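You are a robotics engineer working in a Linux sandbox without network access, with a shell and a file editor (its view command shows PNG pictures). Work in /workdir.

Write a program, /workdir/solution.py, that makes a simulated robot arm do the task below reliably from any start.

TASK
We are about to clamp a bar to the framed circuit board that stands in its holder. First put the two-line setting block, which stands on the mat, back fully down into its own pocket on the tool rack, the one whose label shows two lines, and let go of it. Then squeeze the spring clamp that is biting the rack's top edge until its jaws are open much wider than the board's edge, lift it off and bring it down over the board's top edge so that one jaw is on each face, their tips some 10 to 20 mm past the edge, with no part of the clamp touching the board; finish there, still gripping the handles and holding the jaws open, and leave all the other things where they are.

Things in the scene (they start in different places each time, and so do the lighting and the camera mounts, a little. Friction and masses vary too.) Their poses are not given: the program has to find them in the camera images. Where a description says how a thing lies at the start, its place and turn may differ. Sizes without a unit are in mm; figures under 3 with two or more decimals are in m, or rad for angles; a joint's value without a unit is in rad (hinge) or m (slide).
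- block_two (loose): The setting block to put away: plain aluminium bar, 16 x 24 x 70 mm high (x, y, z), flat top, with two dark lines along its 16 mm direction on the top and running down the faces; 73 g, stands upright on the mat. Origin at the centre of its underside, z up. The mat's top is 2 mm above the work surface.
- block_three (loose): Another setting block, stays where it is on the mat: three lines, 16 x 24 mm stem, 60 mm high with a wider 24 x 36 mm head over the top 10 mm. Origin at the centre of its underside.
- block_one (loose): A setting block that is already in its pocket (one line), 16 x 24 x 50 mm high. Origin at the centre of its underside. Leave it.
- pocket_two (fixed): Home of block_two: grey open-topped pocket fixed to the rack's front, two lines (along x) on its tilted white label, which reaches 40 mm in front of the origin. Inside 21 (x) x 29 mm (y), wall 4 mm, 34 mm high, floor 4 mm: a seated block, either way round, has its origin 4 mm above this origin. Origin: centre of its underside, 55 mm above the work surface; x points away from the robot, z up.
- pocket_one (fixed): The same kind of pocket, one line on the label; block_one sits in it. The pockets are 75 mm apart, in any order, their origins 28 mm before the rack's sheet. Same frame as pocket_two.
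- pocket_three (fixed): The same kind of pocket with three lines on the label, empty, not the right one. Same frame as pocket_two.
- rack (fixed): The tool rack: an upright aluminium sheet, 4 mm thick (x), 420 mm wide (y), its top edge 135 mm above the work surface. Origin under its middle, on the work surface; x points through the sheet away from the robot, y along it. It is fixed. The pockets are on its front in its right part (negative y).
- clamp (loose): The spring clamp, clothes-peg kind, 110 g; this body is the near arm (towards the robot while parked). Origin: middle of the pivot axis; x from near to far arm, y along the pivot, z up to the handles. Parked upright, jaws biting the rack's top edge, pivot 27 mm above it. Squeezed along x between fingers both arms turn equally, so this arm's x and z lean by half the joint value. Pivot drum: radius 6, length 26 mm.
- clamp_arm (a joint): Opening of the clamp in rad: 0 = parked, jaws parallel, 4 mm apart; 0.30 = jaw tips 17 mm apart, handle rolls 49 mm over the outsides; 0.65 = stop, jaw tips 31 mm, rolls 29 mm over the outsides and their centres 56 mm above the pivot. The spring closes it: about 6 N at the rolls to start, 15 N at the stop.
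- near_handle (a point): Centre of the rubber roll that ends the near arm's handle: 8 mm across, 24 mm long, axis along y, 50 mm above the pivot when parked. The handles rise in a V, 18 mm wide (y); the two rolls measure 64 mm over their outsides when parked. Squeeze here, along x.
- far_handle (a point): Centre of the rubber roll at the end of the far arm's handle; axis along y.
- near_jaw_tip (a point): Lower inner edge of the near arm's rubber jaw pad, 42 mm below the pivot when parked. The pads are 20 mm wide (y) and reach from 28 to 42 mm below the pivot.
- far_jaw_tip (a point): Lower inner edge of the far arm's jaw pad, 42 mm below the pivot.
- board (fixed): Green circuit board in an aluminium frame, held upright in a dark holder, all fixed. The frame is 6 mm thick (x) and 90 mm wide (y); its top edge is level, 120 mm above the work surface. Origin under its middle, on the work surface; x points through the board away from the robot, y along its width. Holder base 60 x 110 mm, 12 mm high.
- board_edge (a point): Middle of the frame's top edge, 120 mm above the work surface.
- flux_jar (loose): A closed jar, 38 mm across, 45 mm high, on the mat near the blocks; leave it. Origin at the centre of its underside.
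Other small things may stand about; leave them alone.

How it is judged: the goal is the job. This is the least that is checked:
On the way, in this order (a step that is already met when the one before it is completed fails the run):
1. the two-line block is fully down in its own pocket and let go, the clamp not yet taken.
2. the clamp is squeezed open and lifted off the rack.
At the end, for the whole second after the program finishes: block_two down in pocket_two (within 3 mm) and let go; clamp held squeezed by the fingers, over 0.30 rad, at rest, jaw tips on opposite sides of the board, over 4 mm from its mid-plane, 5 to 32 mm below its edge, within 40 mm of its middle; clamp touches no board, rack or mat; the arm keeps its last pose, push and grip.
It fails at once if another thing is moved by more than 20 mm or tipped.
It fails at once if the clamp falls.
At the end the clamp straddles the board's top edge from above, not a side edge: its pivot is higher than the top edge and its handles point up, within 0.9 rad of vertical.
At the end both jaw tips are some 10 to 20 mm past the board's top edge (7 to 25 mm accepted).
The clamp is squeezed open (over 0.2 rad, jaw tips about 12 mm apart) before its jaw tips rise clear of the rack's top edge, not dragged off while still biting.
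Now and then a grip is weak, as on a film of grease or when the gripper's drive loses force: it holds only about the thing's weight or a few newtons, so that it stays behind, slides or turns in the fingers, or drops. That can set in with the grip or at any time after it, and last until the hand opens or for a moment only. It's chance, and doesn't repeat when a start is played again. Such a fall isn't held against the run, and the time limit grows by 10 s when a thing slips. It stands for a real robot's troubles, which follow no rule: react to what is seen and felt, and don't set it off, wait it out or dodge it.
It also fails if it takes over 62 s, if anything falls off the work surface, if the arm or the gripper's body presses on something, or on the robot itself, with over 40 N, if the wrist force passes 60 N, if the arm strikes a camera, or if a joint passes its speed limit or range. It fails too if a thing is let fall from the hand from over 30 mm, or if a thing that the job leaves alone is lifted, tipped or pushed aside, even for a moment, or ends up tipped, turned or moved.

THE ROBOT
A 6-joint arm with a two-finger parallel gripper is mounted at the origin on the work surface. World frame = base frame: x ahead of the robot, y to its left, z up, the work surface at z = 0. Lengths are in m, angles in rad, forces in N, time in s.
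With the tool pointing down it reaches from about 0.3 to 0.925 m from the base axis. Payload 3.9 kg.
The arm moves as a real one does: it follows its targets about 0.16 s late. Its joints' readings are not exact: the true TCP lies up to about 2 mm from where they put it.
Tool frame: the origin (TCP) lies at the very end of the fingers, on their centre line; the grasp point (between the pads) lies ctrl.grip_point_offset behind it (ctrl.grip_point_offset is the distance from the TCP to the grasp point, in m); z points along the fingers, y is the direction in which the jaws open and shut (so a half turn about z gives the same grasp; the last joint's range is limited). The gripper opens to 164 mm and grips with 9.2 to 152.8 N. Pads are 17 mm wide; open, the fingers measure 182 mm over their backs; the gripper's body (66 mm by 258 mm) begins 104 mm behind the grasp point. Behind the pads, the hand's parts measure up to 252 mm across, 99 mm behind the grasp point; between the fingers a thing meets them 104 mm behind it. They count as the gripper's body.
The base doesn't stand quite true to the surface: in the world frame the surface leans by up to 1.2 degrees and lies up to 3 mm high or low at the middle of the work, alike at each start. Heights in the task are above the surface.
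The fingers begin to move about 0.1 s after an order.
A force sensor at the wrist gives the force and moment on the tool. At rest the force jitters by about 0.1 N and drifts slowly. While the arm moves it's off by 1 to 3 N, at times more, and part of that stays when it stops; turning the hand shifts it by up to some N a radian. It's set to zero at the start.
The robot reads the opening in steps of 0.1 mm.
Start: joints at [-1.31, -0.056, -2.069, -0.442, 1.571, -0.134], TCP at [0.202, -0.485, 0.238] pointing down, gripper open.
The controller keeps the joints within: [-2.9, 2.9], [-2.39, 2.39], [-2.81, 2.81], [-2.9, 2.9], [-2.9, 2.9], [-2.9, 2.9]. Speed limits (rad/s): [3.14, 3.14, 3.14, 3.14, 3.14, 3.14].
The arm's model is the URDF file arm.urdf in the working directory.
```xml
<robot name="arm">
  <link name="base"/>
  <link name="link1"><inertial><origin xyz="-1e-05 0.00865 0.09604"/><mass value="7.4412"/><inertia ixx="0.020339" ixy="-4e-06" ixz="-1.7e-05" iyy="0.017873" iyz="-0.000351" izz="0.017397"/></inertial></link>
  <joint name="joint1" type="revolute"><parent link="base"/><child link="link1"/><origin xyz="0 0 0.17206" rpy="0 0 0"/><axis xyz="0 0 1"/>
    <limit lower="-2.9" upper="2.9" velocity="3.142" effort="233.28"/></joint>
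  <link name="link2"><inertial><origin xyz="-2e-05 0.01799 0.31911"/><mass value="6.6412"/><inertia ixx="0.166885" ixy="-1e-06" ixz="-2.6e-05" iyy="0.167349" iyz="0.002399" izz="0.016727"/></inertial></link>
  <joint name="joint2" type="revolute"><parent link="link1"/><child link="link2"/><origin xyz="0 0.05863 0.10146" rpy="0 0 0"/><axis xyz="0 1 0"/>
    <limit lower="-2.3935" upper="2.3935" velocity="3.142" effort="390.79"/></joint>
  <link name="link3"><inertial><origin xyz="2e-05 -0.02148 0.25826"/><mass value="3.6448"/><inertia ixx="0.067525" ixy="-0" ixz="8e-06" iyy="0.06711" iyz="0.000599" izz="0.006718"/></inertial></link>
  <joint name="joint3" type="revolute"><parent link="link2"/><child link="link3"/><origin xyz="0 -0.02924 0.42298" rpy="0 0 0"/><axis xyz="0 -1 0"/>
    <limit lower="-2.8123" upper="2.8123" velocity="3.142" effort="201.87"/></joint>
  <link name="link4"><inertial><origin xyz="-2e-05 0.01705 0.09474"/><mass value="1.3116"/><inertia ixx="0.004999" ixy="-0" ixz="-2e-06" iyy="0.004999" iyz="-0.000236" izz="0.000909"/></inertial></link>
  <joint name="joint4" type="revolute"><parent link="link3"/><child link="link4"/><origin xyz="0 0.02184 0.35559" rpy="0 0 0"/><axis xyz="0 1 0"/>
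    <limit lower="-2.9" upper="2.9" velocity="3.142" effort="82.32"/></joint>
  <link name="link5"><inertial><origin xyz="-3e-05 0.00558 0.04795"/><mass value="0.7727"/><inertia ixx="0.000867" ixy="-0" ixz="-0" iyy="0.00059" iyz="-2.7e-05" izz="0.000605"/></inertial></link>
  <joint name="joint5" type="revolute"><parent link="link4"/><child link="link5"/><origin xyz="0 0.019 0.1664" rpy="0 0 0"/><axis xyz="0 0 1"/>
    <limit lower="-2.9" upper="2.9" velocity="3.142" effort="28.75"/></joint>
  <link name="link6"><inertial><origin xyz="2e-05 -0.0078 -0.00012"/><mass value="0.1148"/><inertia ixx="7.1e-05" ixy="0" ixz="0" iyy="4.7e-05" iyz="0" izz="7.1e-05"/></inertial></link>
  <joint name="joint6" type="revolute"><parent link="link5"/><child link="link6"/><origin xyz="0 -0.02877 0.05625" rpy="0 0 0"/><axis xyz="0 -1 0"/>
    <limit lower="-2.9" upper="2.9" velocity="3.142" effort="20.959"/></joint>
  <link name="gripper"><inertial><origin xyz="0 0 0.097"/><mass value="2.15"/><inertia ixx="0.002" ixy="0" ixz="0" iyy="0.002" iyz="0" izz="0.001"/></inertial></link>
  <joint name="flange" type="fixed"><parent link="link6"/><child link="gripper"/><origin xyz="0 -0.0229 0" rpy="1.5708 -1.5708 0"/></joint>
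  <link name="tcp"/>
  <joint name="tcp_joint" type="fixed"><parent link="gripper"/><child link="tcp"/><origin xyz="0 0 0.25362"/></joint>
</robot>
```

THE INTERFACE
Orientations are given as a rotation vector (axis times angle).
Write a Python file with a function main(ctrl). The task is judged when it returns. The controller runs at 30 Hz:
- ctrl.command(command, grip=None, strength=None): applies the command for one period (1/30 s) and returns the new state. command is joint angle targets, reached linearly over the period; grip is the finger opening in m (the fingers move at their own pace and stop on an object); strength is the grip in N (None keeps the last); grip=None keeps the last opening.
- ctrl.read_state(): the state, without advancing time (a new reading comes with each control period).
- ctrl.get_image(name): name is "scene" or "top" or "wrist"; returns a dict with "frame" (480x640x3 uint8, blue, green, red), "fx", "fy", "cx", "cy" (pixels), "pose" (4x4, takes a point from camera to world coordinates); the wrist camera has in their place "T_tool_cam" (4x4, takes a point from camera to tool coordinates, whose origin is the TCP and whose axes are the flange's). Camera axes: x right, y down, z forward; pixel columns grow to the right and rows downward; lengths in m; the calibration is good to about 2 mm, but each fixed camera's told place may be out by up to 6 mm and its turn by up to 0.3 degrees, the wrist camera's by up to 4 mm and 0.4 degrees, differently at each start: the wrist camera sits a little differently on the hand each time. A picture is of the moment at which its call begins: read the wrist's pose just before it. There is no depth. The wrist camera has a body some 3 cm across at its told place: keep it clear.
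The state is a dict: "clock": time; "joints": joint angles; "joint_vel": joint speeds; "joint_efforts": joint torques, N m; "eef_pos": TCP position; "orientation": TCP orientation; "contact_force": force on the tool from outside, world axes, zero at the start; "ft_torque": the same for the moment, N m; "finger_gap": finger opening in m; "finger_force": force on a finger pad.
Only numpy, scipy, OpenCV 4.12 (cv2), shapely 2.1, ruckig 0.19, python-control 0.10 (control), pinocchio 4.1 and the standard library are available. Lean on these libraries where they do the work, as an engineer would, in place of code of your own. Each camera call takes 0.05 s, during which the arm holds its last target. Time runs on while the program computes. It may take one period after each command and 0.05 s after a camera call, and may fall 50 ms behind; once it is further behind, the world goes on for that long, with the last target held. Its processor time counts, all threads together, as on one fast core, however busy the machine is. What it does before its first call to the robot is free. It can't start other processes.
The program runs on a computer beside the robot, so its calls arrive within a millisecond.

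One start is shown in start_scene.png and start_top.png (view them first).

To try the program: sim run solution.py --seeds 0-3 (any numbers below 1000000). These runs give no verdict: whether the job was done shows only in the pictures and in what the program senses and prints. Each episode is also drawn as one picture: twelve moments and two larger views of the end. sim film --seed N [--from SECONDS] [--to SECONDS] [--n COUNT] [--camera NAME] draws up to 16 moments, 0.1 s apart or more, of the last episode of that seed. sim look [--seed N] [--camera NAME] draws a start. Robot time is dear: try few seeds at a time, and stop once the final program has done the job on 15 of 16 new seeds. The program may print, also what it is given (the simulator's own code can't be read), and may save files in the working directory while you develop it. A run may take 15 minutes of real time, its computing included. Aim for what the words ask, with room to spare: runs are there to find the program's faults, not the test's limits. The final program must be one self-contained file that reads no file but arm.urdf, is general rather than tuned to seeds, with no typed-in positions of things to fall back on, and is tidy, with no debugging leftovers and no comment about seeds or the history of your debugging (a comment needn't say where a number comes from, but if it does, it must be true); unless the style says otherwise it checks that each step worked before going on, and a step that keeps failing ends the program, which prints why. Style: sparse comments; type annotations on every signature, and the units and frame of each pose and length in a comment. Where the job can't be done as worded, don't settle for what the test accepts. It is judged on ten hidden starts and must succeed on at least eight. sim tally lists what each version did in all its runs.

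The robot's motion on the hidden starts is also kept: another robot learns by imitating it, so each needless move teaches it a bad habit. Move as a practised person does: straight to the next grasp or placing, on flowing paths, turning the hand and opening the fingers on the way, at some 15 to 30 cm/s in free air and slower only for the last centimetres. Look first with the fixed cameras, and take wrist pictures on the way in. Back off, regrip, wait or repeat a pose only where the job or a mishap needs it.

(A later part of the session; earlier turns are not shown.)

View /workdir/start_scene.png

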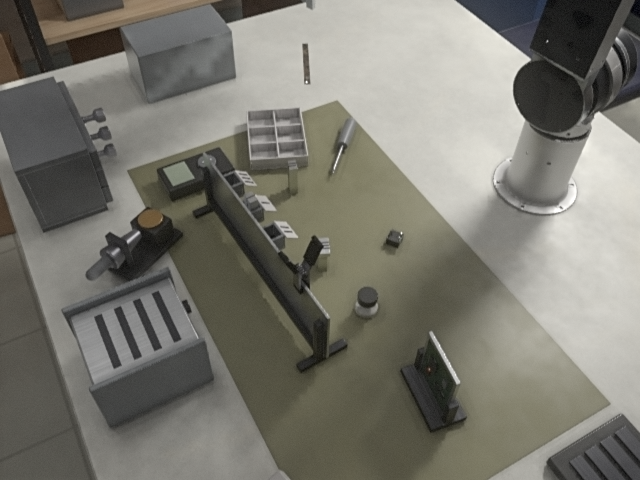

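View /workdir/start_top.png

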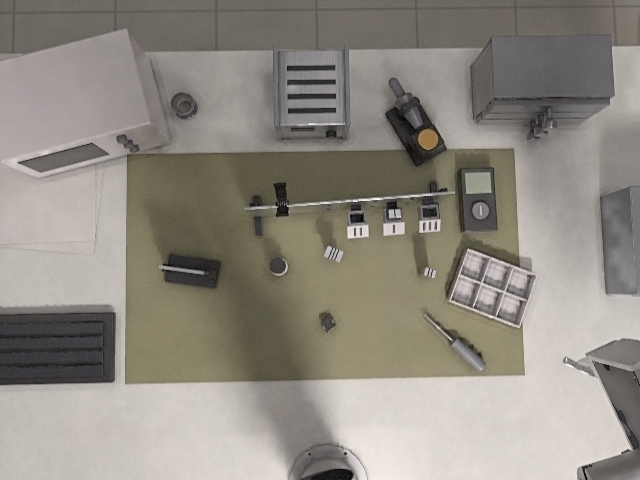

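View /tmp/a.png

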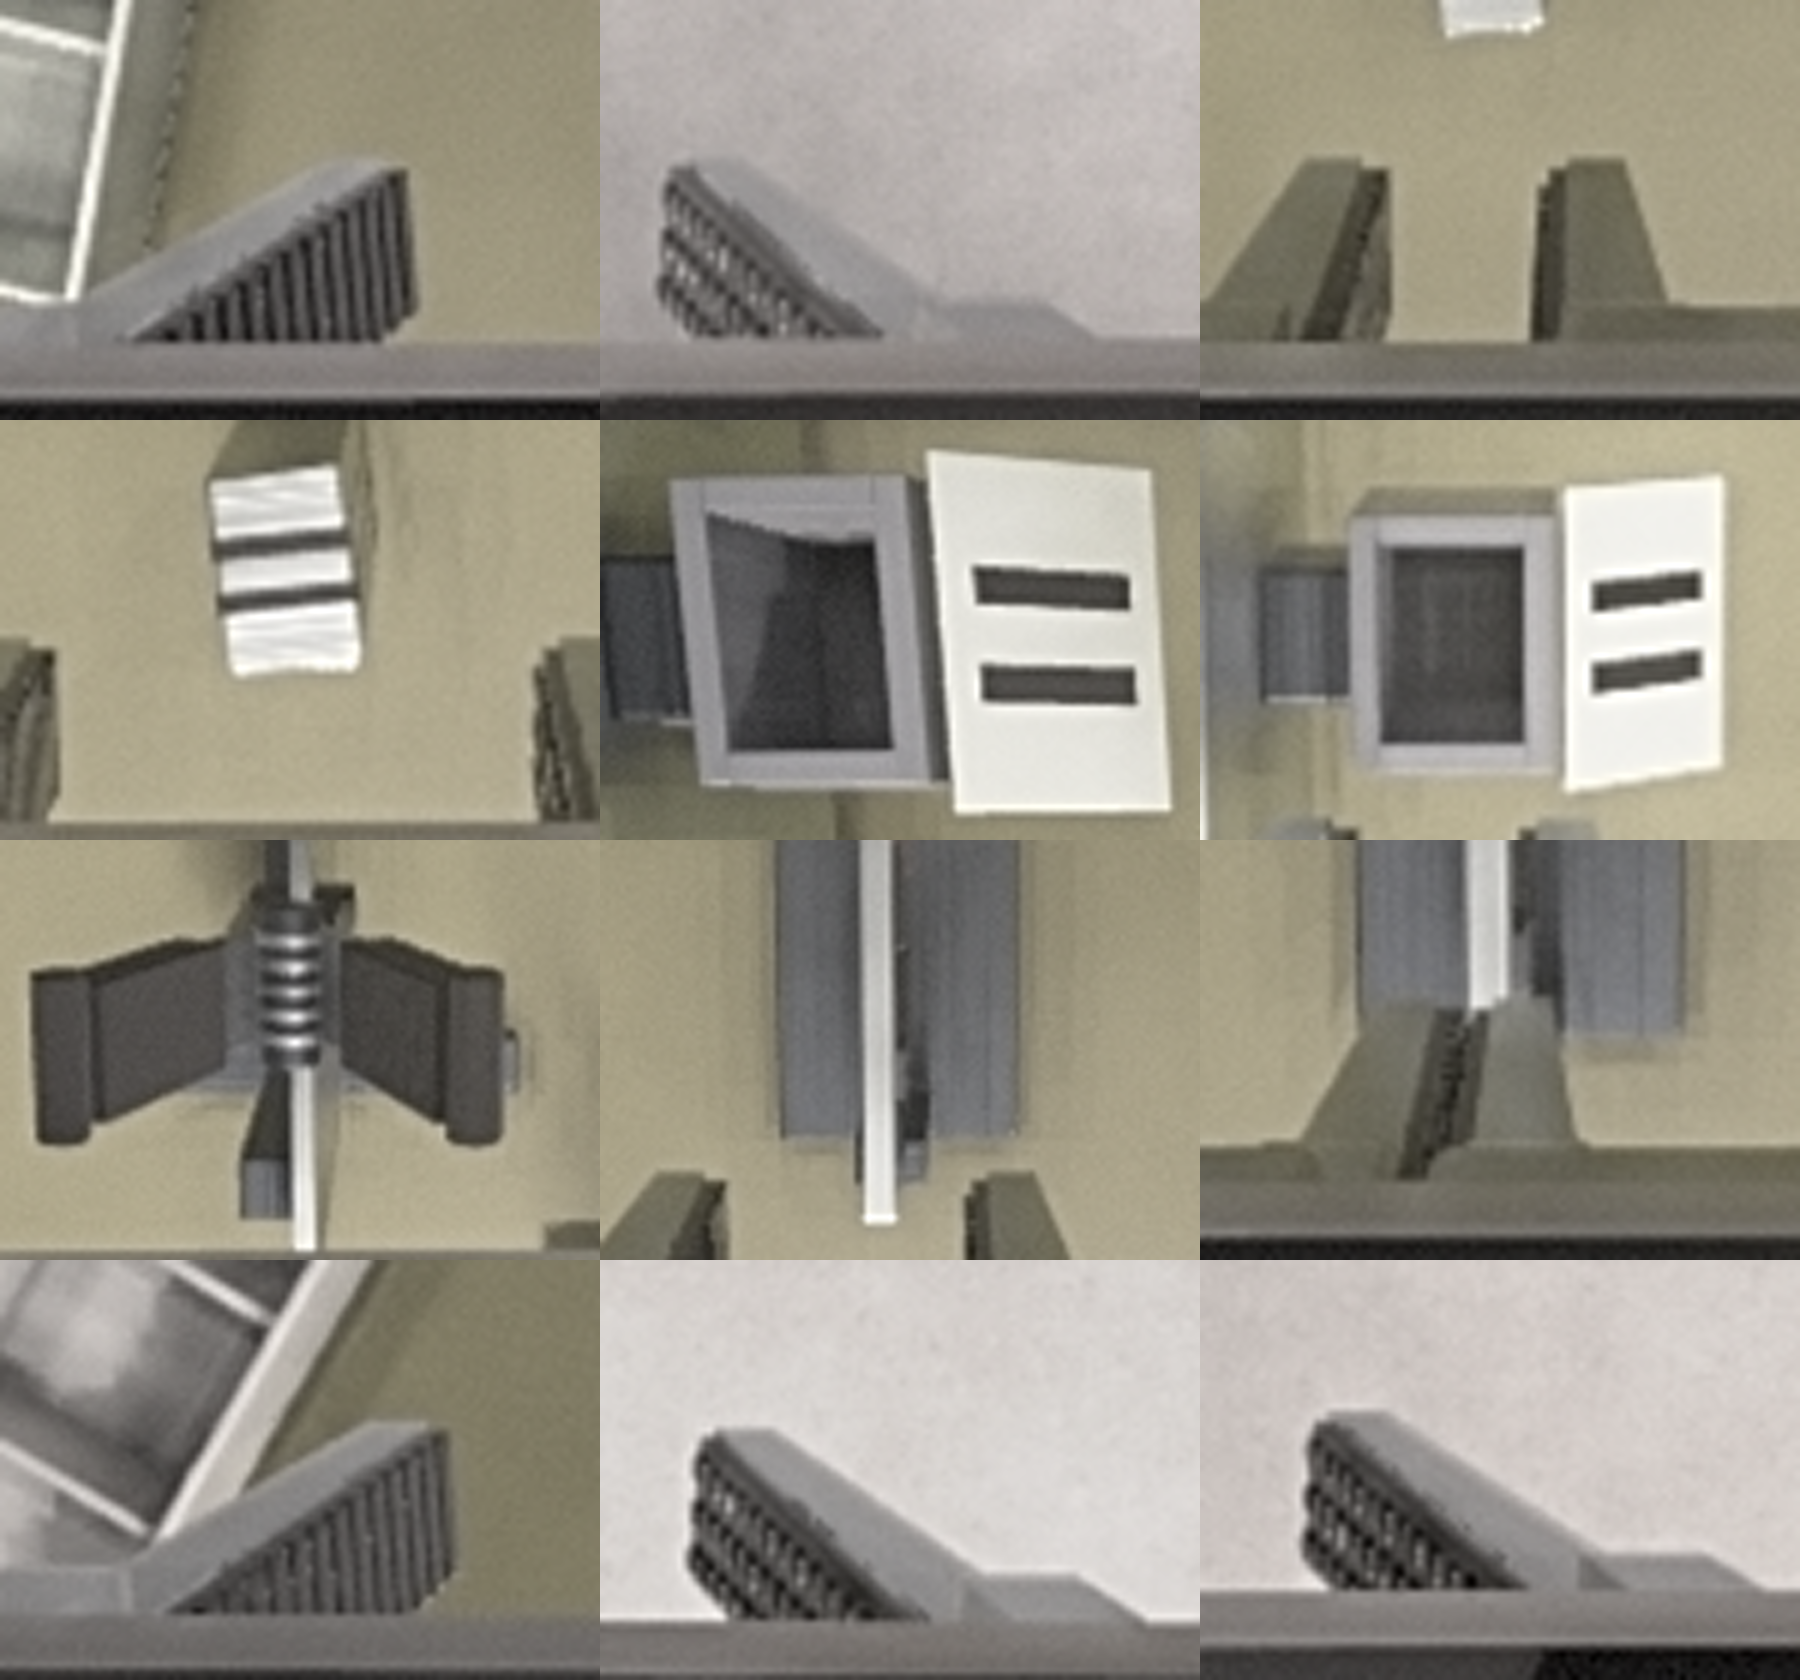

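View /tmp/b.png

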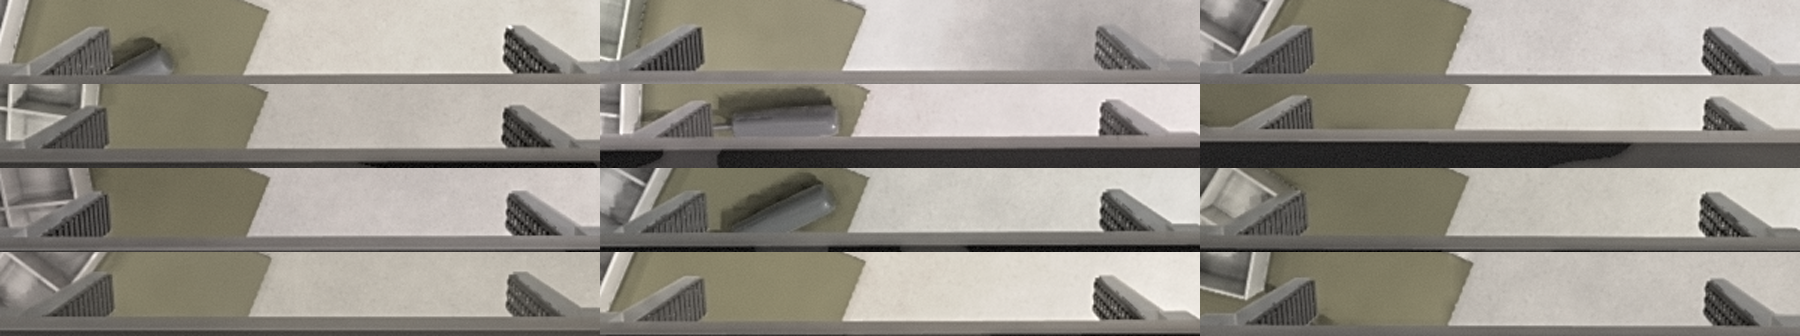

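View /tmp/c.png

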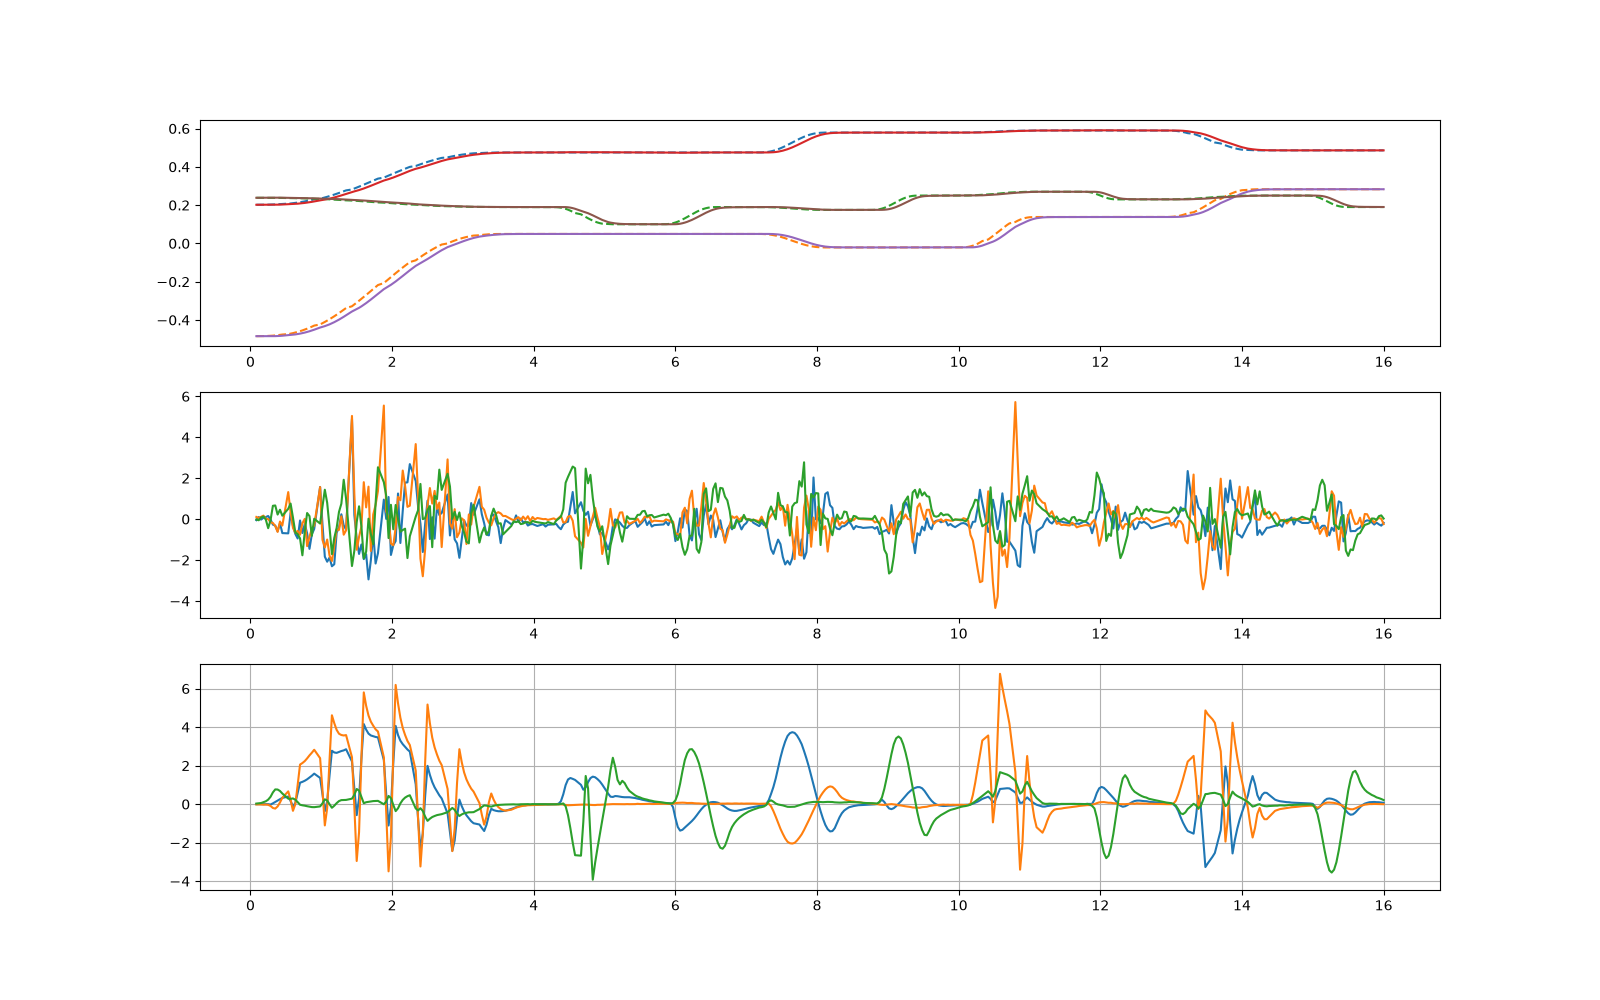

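```bash
cd /workdir; cat > dev/geom.py <<'E'
import pickle,cv2,numpy as np,sys
from scipy.spatial.transform import Rotation as R
from scipy.optimize import least_squares
from scipy.ndimage import map_coordinates
log,ims=pickle.load(open('/workdir/data/ex1.pkl','rb'))
def se3(v):
    T=np.eye(4);T[:3,:3]=R.from_rotvec(v[3:]).as_matrix();T[:3,3]=v[:3];return T
P=dict(mx=0,my=0,mz=0,ma=0,mb=0,mc=0,h=0,ta=0,tb=0,px=.5775,py=-.021,pw=.104,bx=.4765,by=.05,bw=.15,cy=.16,dx=.486,dy=.283,dw=.23,dt=0,
 lx0=-.016,lz0=.030,lx1=-.04,lz1=.018,lw=.0215,s0=.18,s1=.85,sp=.011,sw=.002,bp=.0033,bs=.0011,sheet=.028,bloom=0,fx=.0085,fy=.009,fz=0,fy2=.009,fx2=.0085,pad=0,bodyx=.033,bodyz=-.125)
sig=dict(mx=.003,my=.003,mz=.003,ma=.004,mb=.004,mc=.004,fx=1e-5,fz=1e-4,bodyx=1e-5)
def poly(pts,s): return [(np.array(pts[i]),np.array(pts[(i+1)%len(pts)]),s) for i in range(len(pts))]
def rect(x0,x1,y0,y1,z,s,zf=None):
    zf=zf or (lambda x:z)
    return poly([(x0,y0,zf(x0)),(x1,y0,zf(x1)),(x1,y1,zf(x1)),(x0,y1,zf(x0))],s)
def segs(p,k):
    t,n,s,im=ims[k]; out=[]
    Tt=se3(np.r_[s['eef_pos'],s['orientation']])
    ts=np.array([x['clock'] for *_,x in log]);E=np.array([x['eef_pos'] for *_,x in log]);i=np.argmin(abs(ts-s['clock']))
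    Tt[:3,3]+=(E[i]-E[max(i-1,0)])*30*p['dt']
    Tc=im['T_tool_cam']@se3(np.array([p[a] for a in('mx','my','mz','ma','mb','mc')]))
    S=se3(np.array([.55,0,p['h'],p['ta'],p['tb'],0]))@se3(np.array([-.55,0,0,0,0,0]))
    W=np.linalg.inv(Tt@Tc)@S
    def add(T,L,name):
        for a,b,sg in L: out.append((T[:3,:3]@a+T[:3,3],T[:3,:3]@b+T[:3,3],sg,name))
    Tr=W@se3(np.array([p['px'],p['py'],.055,0,0,p['pw']]))
    zf=lambda x:p['lz0']+(x-p['lx0'])*(p['lz1']-p['lz0'])/(p['lx1']-p['lx0'])
    for j,nl in enumerate((2,3,1)):
        T=Tr@se3(np.array([0,-.075*j,0,0,0,0]))
        if nl>1: add(T,rect(-.0105,.0105,-.0145,.0145,.034,-1),'rim')
        add(T,rect(p['lx1'],p['lx0'],-p['lw'],p['lw'],0,1,zf),'label')
        xa,xb=[p['lx0']+u*(p['lx1']-p['lx0']) for u in(p['s1'],p['s0'])]
        for m in range(nl):
            y=(m-(nl-1)/2)*p['sp']; add(T,rect(xa,xb,y-p['sw'],y+p['sw'],0,-1,zf),'line')
    if k>=21 and k<=28:
        T=Tr@se3(np.array([p['sheet'],p['cy'],.107,0,0,0]))
        add(T,[(np.array([.032,-.01,.05]),np.array([.032,.01,.05]),-1),(np.array([-.032,.01,.05]),np.array([-.032,-.01,.05]),-1),
          (np.array([.026,-.012,.047]),np.array([.030,-.012,.047]),-1),(np.array([-.030,-.012,.047]),np.array([-.026,-.012,.047]),-1),
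          (np.array([.030,.012,.053]),np.array([.026,.012,.053]),-1),(np.array([-.026,.012,.053]),np.array([-.030,.012,.053]),-1)],'clamp')
    T=W@se3(np.array([p['bx'],p['by'],.072,0,0,p['bw']]))
    add(T,rect(-.008,.008,-.012,.012,0,1),'block')
    for m in(-1,1): add(T,rect(-.007,.007,m*p['bp']-p['bs'],m*p['bp']+p['bs'],0,-1)[::2],'bline')
    if k>=30: add(W@se3(np.array([p['dx'],p['dy'],.12,0,0,p['dw']])),rect(-.003,.003,-.045,.045,0,1),'board')
    T=np.linalg.inv(Tc); g=s['finger_gap']/2
    if k not in(1,2,28,34):
      for m in(-1,1):
        A=np.array
        L=[(A([p['fx'],m*(g+.004),p['fz']]),A([p['fx'],m*(g+.008),p['fz']]),0),(A([p['fx'],m*(g+p['fy']),p['fz']-.003]),A([p['fx2'],m*(g+p['fy2']),-.05]),0)]
        add(T,L,'fing')
        a,b=A([.006,m*(g+p['pad']),0]),A([-.006,m*(g+p['pad']),0])
        add(T,[(a,b,-1) if m<0 else (b,a,-1)],'pad')
    add(T,[(A([p['bodyx'],-.06,p['bodyz']]),A([p['bodyx'],.08,p['bodyz']]),0)],'body') if 0 else 0
    return out
K=ims[0][3]
def pr(X): return X[...,:2]/X[...,2:]*K['fx']+[K['cx'],K['cy']]
ks=[0,4,5,6,7,8,10,12,14,16,17,19,21,22,24,25,29,30,31,33]
U=np.linspace(.15,.85,5)
def pts(p,k):
    S=segs(p,k);a=np.array([s[0] for s in S]);b=np.array([s[1] for s in S])
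    uv=pr(a[:,None]+(b-a)[:,None]*U[:,None]).reshape(-1,2);d=pr(b)-pr(a);d/=np.linalg.norm(d,axis=1)[:,None]
    return uv,np.repeat(np.c_[d[:,1],-d[:,0]],5,0),np.repeat([s[2] for s in S],5),np.repeat([s[3] for s in S],5)
G={k:cv2.GaussianBlur(ims[k][3]['frame'].astype('f4').mean(2),(0,0),.6) for k in ks}
def meas(p,k,r):
    uv,n,sg,nm=pts(p,k);o=np.arange(-r,r+.01,.1)
    q=uv[:,None]+n[:,None]*o[:,None]
    f=lambda q:map_coordinates(G[k],[q[...,1],q[...,0]],order=3,mode='nearest')
    g=f(q+.5*n[:,None])-f(q-.5*n[:,None]); g=np.where(sg[:,None]==0,abs(g),g*sg[:,None])
    i=g.argmax(1);ok=(g.max(1)>6)&(i>0)&(i<len(o)-1)&(uv[:,0]>3)&(uv[:,0]<636)&(uv[:,1]>3)&(uv[:,1]<np.where(np.isin(nm,['fing','pad']),295,262))
    return uv+n*o[i][:,None],n,sg,ok,nm
def draw(p,fn,kk):
    o=[]
    for k in kk:
        f=cv2.resize(ims[k][3]['frame'][:310,80:440],None,fx=2.5,fy=2.5,interpolation=cv2.INTER_CUBIC)
        for a,b,_,_ in segs(p,k): cv2.line(f,*[tuple((((pr(x)-[80,0]+.5)*2.5-.5)*16).astype(int).tolist()) for x in(a,b)],(0,0,255),1,cv2.LINE_AA,4)
        o.append(f)
    cv2.imwrite(fn,np.vstack([np.hstack(o[i:i+2]) for i in range(0,len(o),2)]))
def solve(names,rs,kinds=None):
  for r in rs:
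    M={k:meas(P,k,r) for k in ks}
    def res(x):
        p={**P,**dict(zip(names,x))};o=[]
        for k in ks:
            m,n,sg,ok,nm=M[k]
            if kinds: ok=ok&np.isin(nm,kinds)
            o.append((((pts(p,k)[0]-m)*n).sum(1)-p['bloom']*sg)[ok])
        return np.concatenate(o+[[(p[a]-P0[a])/s*.5 for a,s in sig.items()]])
    s=least_squares(res,[P[a] for a in names],loss='cauchy',f_scale=max(.3,r/5),x_scale='jac',max_nfev=8);P.update(zip(names,s.x));print(r,np.median(abs(s.fun)),len(s.fun))
  return M
P0=dict(P)
if __name__=='__main__':
  solve(['mx','my','mz'],[6,4],['pad','fing'])
  solve(['px','py','pw','bx','by','bw','cy','dx','dy','dw'],[9,6,4],['label','rim','block','board','clamp'])
  draw(P,'/tmp/b.png',[14,17,25,33])
  M=solve(list(P),[4,3,2,1.5,1.5])
  print({k:round(float(v),5) for k,v in P.items()}); draw(P,'/tmp/a.png',[14,17,25,33])
  for k in ks:
    m,n,sg,ok,nm=M[k];e=((pts(P,k)[0]-m)*n).sum(1)
    print(k,{str(a):(int((ok&(nm==a)).sum()),round(float(np.median(abs(e[ok&(nm==a)]))),2)) for a in np.unique(nm[ok])})
E
time python3 dev/geom.py
```

View /tmp/a.png

```text
6 0.9089065134915089 360
4 0.7693418340742563 501
9 2.1408187945195714 1162
6 1.545850251408567 1119
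4 1.1143005475190568 905
4 0.5775690964972855 2086
3 0.6960670219652322 2531
2 0.3536297458372879 2055
1.5 0.41283517151834637 2736
1.5 0.4549960843487023 2865
{'mx': 0.00165, 'my': -0.00487, 'mz': 0.0059, 'ma': 0.00204, 'mb': 0.00628, 'mc': -0.00036, 'h': -0.00412, 'ta': 0.00952, 'tb': 0.00682, 'px': 0.57945, 'py': -0.02978, 'pw': 0.10949, 'bx': 0.47604, 'by': 0.04911, 'bw': 0.28464, 'cy': 0.16573, 'dx': 0.48703, 'dy': 0.27523, 'dw': 0.25305, 'dt': 0.00126, 'lx0': -0.01639, 'lz0': 0.0318, 'lx1': -0.03895, 'lz1': 0.01518, 'lw': 0.02186, 's0': 0.12984, 's1': 0.86395, 'sp': 0.01185, 'sw': 0.00251, 'bp': 0.00546, 'bs': 0.00139, 'sheet': 0.02883, 'bloom': 0.145, 'fx': 0.00831, 'fy': 0.00972, 'fz': 0.01094, 'fy2': 0.01281, 'fx2': 0.00868, 'pad': 0.00246, 'bodyx': 0.033, 'bodyz': -0.125}
0 {'fing': (13, 0.9), 'pad': (7, 1.2)}
4 {'fing': (16, 0.2), 'label': (14, 0.2), 'line': (20, 0.75), 'pad': (8, 0.45)}
5 {'fing': (17, 0.2), 'label': (40, 0.35), 'line': (79, 0.8), 'pad': (8, 0.4), 'rim': (20, 0.6)}
6 {'fing': (14, 0.2), 'label': (59, 0.3), 'line': (112, 0.6), 'pad': (8, 0.45), 'rim': (33, 0.5)}
7 {'bline': (10, 0.25), 'block': (7, 0.9), 'fing': (18, 0.1), 'label': (40, 0.35), 'line': (100, 0.4), 'pad': (8, 0.45), 'rim': (40, 0.3)}
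8 {'bline': (13, 0.4), 'block': (9, 0.7), 'fing': (18, 0.1), 'label': (40, 0.4), 'line': (99, 0.3), 'pad': (8, 0.35), 'rim': (35, 0.3)}
10 {'bline': (14, 0.4), 'block': (10, 0.9), 'fing': (18, 0.15), 'label': (40, 0.4), 'line': (98, 0.3), 'pad': (8, 0.4), 'rim': (34, 0.3)}
12 {'bline': (9, 1.0), 'block': (10, 0.65), 'fing': (18, 0.2), 'label': (28, 0.4), 'line': (73, 0.3), 'pad': (9, 0.6), 'rim': (27, 0.3)}
14 {'bline': (6, 0.9), 'block': (6, 0.35), 'fing': (18, 0.2), 'label': (25, 0.5), 'line': (51, 0.3), 'pad': (9, 0.5), 'rim': (21, 0.3)}
16 {'bline': (14, 0.4), 'block': (10, 0.85), 'fing': (18, 0.1), 'label': (40, 0.4), 'line': (99, 0.3), 'pad': (6, 0.2), 'rim': (34, 0.3)}
17 {'fing': (14, 0.2), 'label': (35, 0.9), 'line': (89, 1.1), 'pad': (7, 0.2), 'rim': (4, 1.4)}
19 {'fing': (13, 0.4), 'label': (56, 0.7), 'line': (113, 0.5), 'pad': (7, 0.8), 'rim': (35, 1.0)}
21 {'bline': (15, 0.3), 'block': (8, 0.55), 'fing': (17, 0.3), 'label': (41, 0.8), 'line': (100, 0.5), 'pad': (4, 0.9), 'rim': (32, 0.6)}
22 {'bline': (15, 0.4), 'block': (9, 0.8), 'clamp': (2, 0.15), 'fing': (15, 0.3), 'label': (24, 0.6), 'line': (60, 0.4), 'pad': (5, 0.7), 'rim': (25, 0.5)}
24 {'bline': (15, 0.2), 'block': (9, 0.6), 'clamp': (3, 0.2), 'fing': (17, 0.3), 'label': (23, 0.6), 'line': (49, 0.4), 'pad': (5, 0.7), 'rim': (19, 0.5)}
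25 {'bline': (15, 0.4), 'block': (8, 0.65), 'clamp': (3, 0.2), 'fing': (18, 0.2), 'label': (15, 0.6), 'line': (40, 0.6), 'pad': (6, 0.8), 'rim': (14, 0.6)}
29 {'bline': (17, 0.6), 'block': (7, 0.5), 'fing': (13, 0.1), 'label': (3, 0.5), 'line': (5, 0.2), 'pad': (6, 0.85), 'rim': (5, 0.4)}
30 {'bline': (10, 1.25), 'block': (7, 0.6), 'board': (11, 0.3), 'fing': (16, 0.2), 'pad': (5, 0.9)}
31 {'bline': (5, 1.2), 'block': (2, 0.3), 'board': (13, 0.3), 'fing': (18, 0.1), 'pad': (4, 0.65)}
33 {'bline': (2, 1.25), 'block': (2, 0.6), 'board': (13, 0.2), 'fing': (18, 0.1), 'pad': (4, 0.6)}
/workdir/dev/geom.py:59: RuntimeWarning: invalid value encountered in divide
  uv=pr(a[:,None]+(b-a)[:,None]*U[:,None]).reshape(-1,2);d=pr(b)-pr(a);d/=np.linalg.norm(d,axis=1)[:,None]

real	0m26.624s
user	0m31.175s
sys	0m0.279s
```

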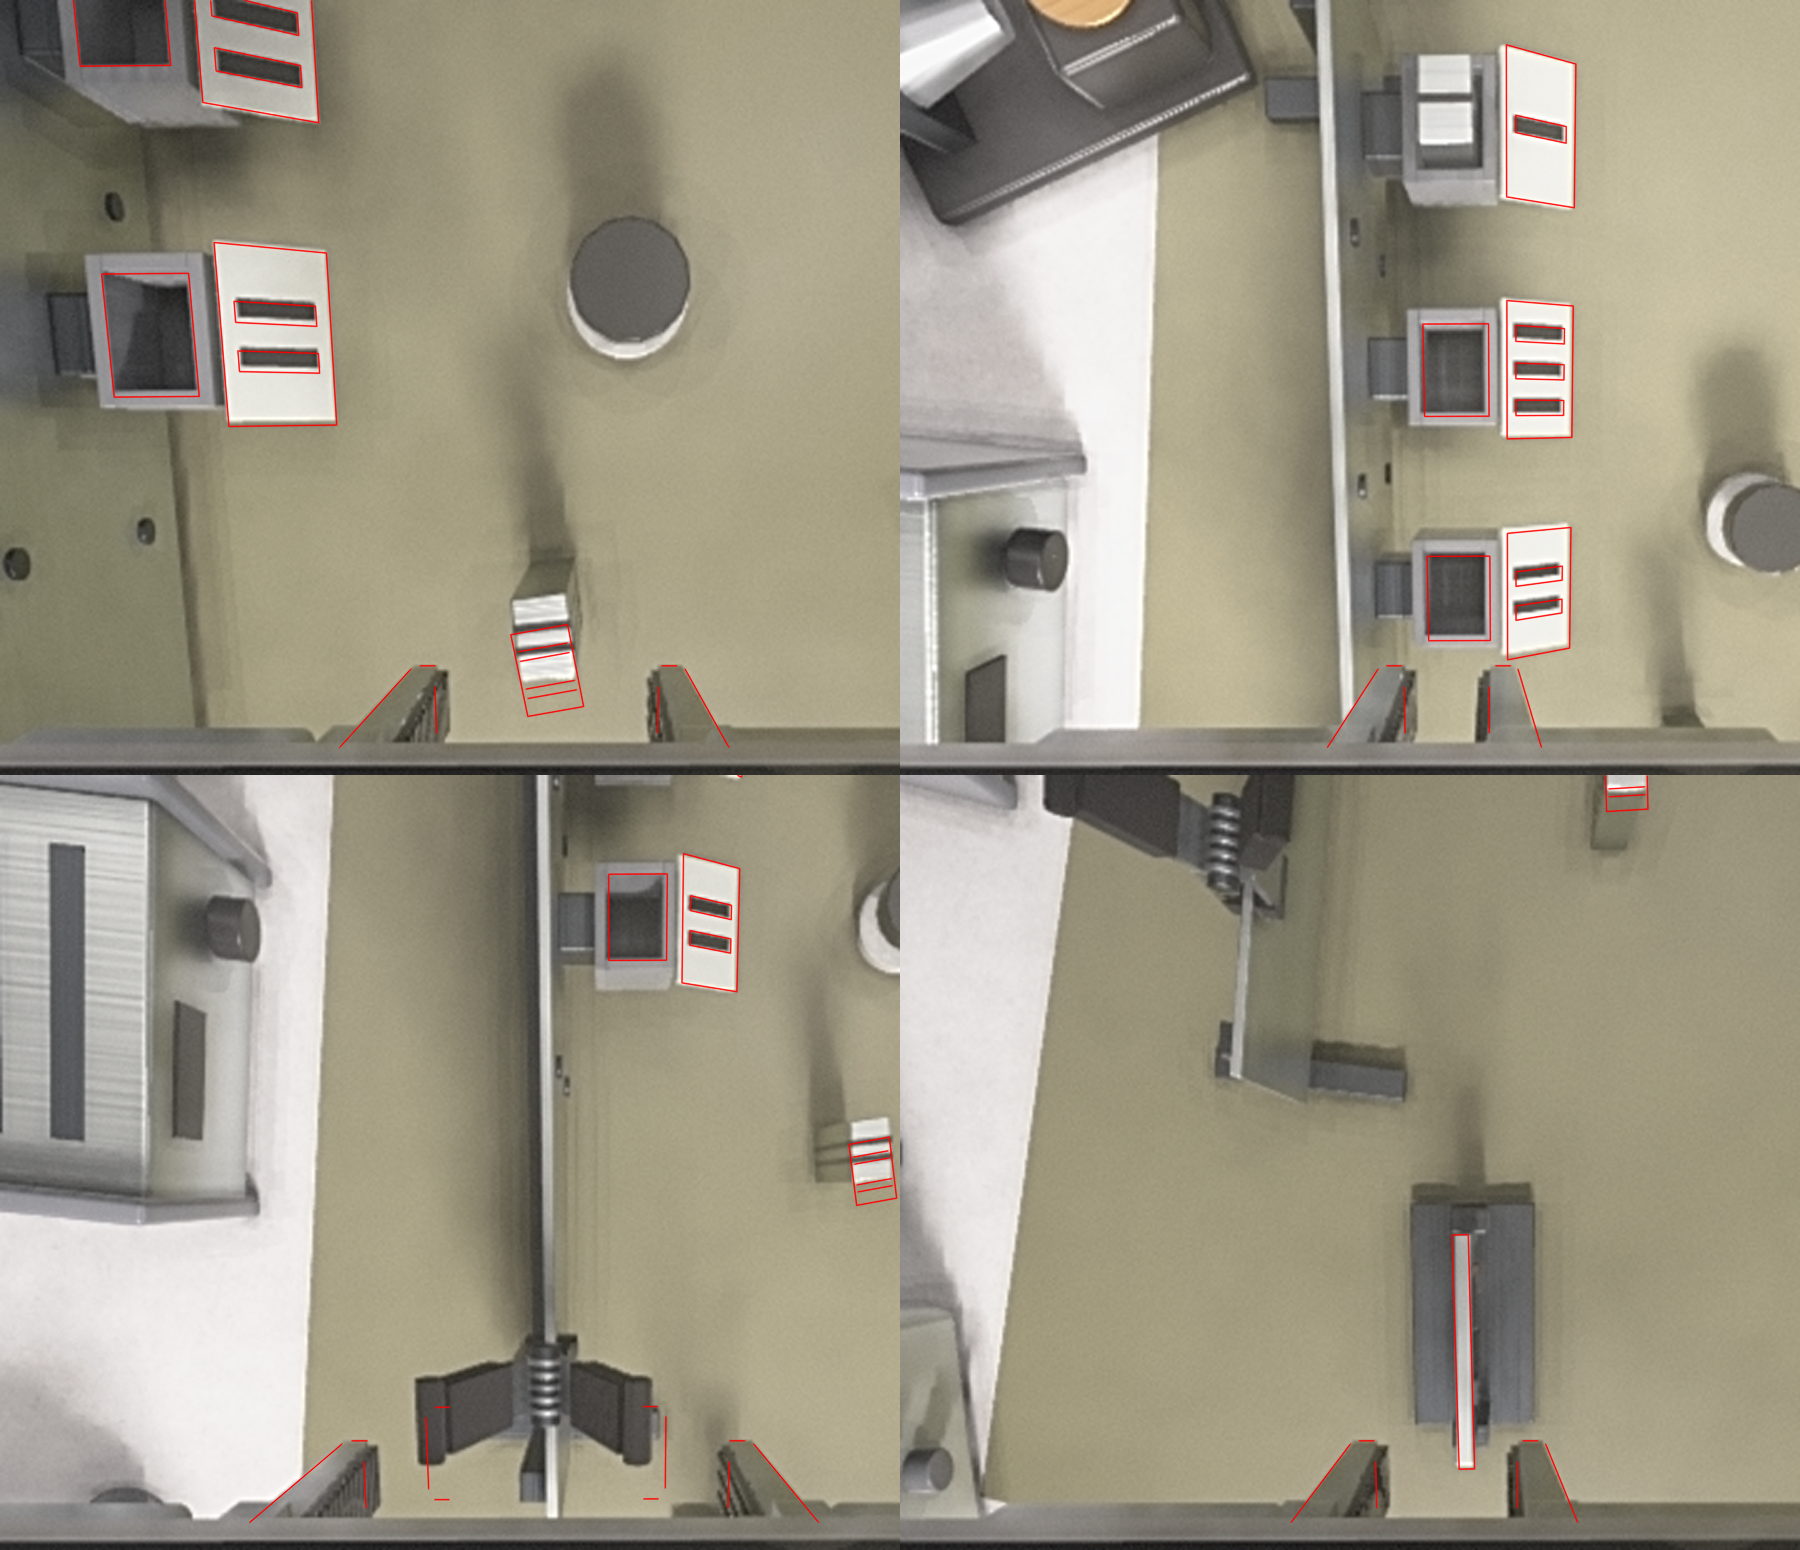

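```bash
cd /workdir; python3 - <<'E'
s=open('dev/geom.py').read()
s=s.replace("px=.5775,py=-.021","k1=0,fs=1,lr=0,px=.579,py=-.029").replace("by=.05,bw=.15,cy=.16,dx=.486,dy=.283,dw=.23","by=.041,bw=.15,cy=.157,dx=.486,dy=.275,dw=.25")
s=s.replace("lx0=-.016,lz0=.030,lx1=-.04,lz1=.018,lw=.0215,s0=.18,s1=.85,sp=.011,sw=.002","lx0=-.0164,lz0=.032,lx1=-.039,lz1=.015,lw=.022,s0=.13,s1=.86,sp=.012,sw=.0025").replace("sheet=.028","sheet=.028")
s=s.replace("0,-1,zf),'line')","0,-1,lambda x:zf(x)+p['lr']),'line')").replace("(a,b,-1) if m<0 else (b,a,-1)","(a,b,1) if m<0 else (b,a,1)").replace("fz=1e-4,bodyx=1e-5","fz=1e-5,bodyx=1e-5,bodyz=1e-5,pad=3e-4")
s=s.replace("def pr(X): return X[...,:2]/X[...,2:]*K['fx']+[K['cx'],K['cy']]","def pr(X,p=P):\n    u=X[...,:2]/X[...,2:]; return u*(1+p['k1']*np.minimum((u*u).sum(-1,keepdims=True),1.2))*K['fx']*p['fs']+[K['cx'],K['cy']]").replace("U[:,None]).reshape","U[:,None],p).reshape")
s=s.replace("solve(list(P),[4,3,2,1.5,1.5])","solve([a for a in P if a not in('fx','fz','bodyx','bodyz')],[4,3,3,2,2,1.5,1.5])").replace("[9,6,4]","[6,4,3]").replace("[6,4],['pad'","[6,4,3],['pad'")
open('dev/geom.py','w').write(s)
E
python3 dev/geom.py 2>&1 | cut -c1-1200
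```

View /tmp/a.png

```text
6 0.4459555863651562 462
4 0.3707022942058338 566
3 0.28108387232111665 547
6 1.013709083587771 1303
4 0.8872900994422284 1316
3 0.8999999999999965 1290
4 0.36498836551737207 3329
3 0.28337599034509753 3341
3 0.21983513626378542 3352
2 0.1910638823944807 3308
2 0.17615415215788288 3379
1.5 0.1643999199911605 3318
1.5 0.1643999199911605 3318
{'mx': 0.00301, 'my': -0.00065, 'mz': 0.00072, 'ma': 0.00905, 'mb': -0.00026, 'mc': -0.00063, 'h': -0.00357, 'ta': 0.00568, 'tb': 0.01241, 'k1': 0.00313, 'fs': 1.00869, 'lr': 0.00136, 'px': 0.58096, 'py': -0.02967, 'pw': 0.109, 'bx': 0.47848, 'by': 0.04184, 'bw': 0.20913, 'cy': 0.159, 'dx': -171.84002, 'dy': -17574.91682, 'dw': -2181.14639, 'dt': -0.00054, 'lx0': -0.01596, 'lz0': 0.02983, 'lx1': -0.03916, 'lz1': 0.01403, 'lw': 0.02207, 's0': 0.16763, 's1': 0.87951, 'sp': 0.01195, 'sw': 0.00242, 'bp': 0.00321, 'bs': 0.0013, 'sheet': 0.02651, 'bloom': 0.0644, 'fx': 0.0085, 'fy': 0.00896, 'fz': 0.0, 'fy2': 0.01321, 'fx2': 0.00607, 'pad': -0.0002, 'bodyx': 0.033, 'bodyz': -0.125}
0 {'fing': (14, 0.2), 'pad': (10, 0.15)}
4 {'fing': (16, 0.2), 'label': (13, 0.9), 'line': (20, 0.5), 'pad': (10, 0.2)}
5 {'fing': (18, 0.2), 'label': (40, 0.4), 'line': (80, 0.2), 'pad': (10, 0.15), 'rim': (20, 0.2)}
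6 {'fing': (16, 0.2), 'label': (60, 0.2), 'line': (120, 0.1), 'pad': (8, 0.25), 'rim': (36, 0.2)}
7 {'bline': (20, 0.1), 'block': (13, 0.4), 'fing': (18, 0.2), 'label': (44, 0.1), 'line': (100, 0.15), 'pad': (10, 0.1), 'rim': (37, 0.2)}
8 {'bline': (20, 0.1), 'block': (17, 0.2), 'fing': (18, 0.2), 'label': (40, 0.1), 'line': (100, 0.1), 'pad': (10, 0.2), 'rim': (36, 0.2)}
10 {'bline': (20, 0.1), 'block': (16, 0.2), 'fing': (18, 0.2), 'label': (40, 0.1), 'line': (100, 0.2), 'pad': (10, 0.15), 'rim': (36, 0.2)}
12 {'bline': (20, 0.1), 'block': (11, 0.4), 'fing': (18, 0.2), 'label': (32, 0.2), 'line': (86, 0.1), 'pad': (10, 0.2), 'rim': (31, 0.2)}
14 {'bline': (20, 0.2), 'block': (9, 0.6), 'fing': (18, 0.2), 'label': (30, 0.2), 'line': (73, 0.1), 'pad': (10, 0.15), 'rim': (24, 0.2)}
16 {'bline': (20, 0.1), 'block': (17, 0.3), 'fing': (18, 0.15), 'label': (40, 0.1), 'line': (100, 0.2), 'pad': (10, 0.25), 'rim': (36, 0.2)}
17 {'fing': (14, 0.3), 'label': (60, 0.3), 'line': (120, 0.2), 'pad': (10, 0.6), 'rim': (36, 0.2)}
19 {'fing': (12, 0.15), 'label': (60, 0.1), 'line': (120, 0.2), 'pad': (10, 0.1), 'rim': (35, 0.2)}
21 {'bline': (20, 0.3), 'block': (20, 0.25), 'fing': (16, 0.3), 'label': (46, 0.1), 'line': (100, 0.2), 'pad': (10, 0.1), 'rim': (37, 0.3)}
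22 {'bline': (20, 0.1), 'block': (20, 0.5), 'clamp': (13, 0.3), 'fing': (14, 0.25), 'label': (28, 0.2), 'line': (60, 0.1), 'pad': (8, 0.1), 'rim': (26, 0.2)}
24 {'bline': (20, 0.1), 'block': (20, 0.5), 'clamp': (19, 0.6), 'fing': (14, 0.2), 'label': (27, 0.2), 'line': (50, 0.2), 'pad': (8, 0.1), 'rim': (20, 0.1)}
25 {'bline': (20, 0.1), 'block': (20, 0.5), 'clamp': (9, 0.3), 'fing': (18, 0.2), 'label': (20, 0.2), 'line': (40, 0.1), 'pad': (9, 0.1), 'rim': (20, 0.3)}
29 {'bline': (20, 0.15), 'block': (20, 0.5), 'fing': (14, 0.25), 'label': (8, 0.25), 'line': (6, 0.3), 'pad': (10, 0.1), 'rim': (5, 0.4)}
30 {'bline': (20, 0.1), 'block': (19, 0.7), 'fing': (17, 0.3), 'pad': (6, 0.2)}
31 {'block': (5, 0.8), 'fing': (18, 0.1), 'pad': (10, 0.1)}
33 {'block': (5, 1.0), 'fing': (18, 0.1), 'pad': (10, 0.1)}
```

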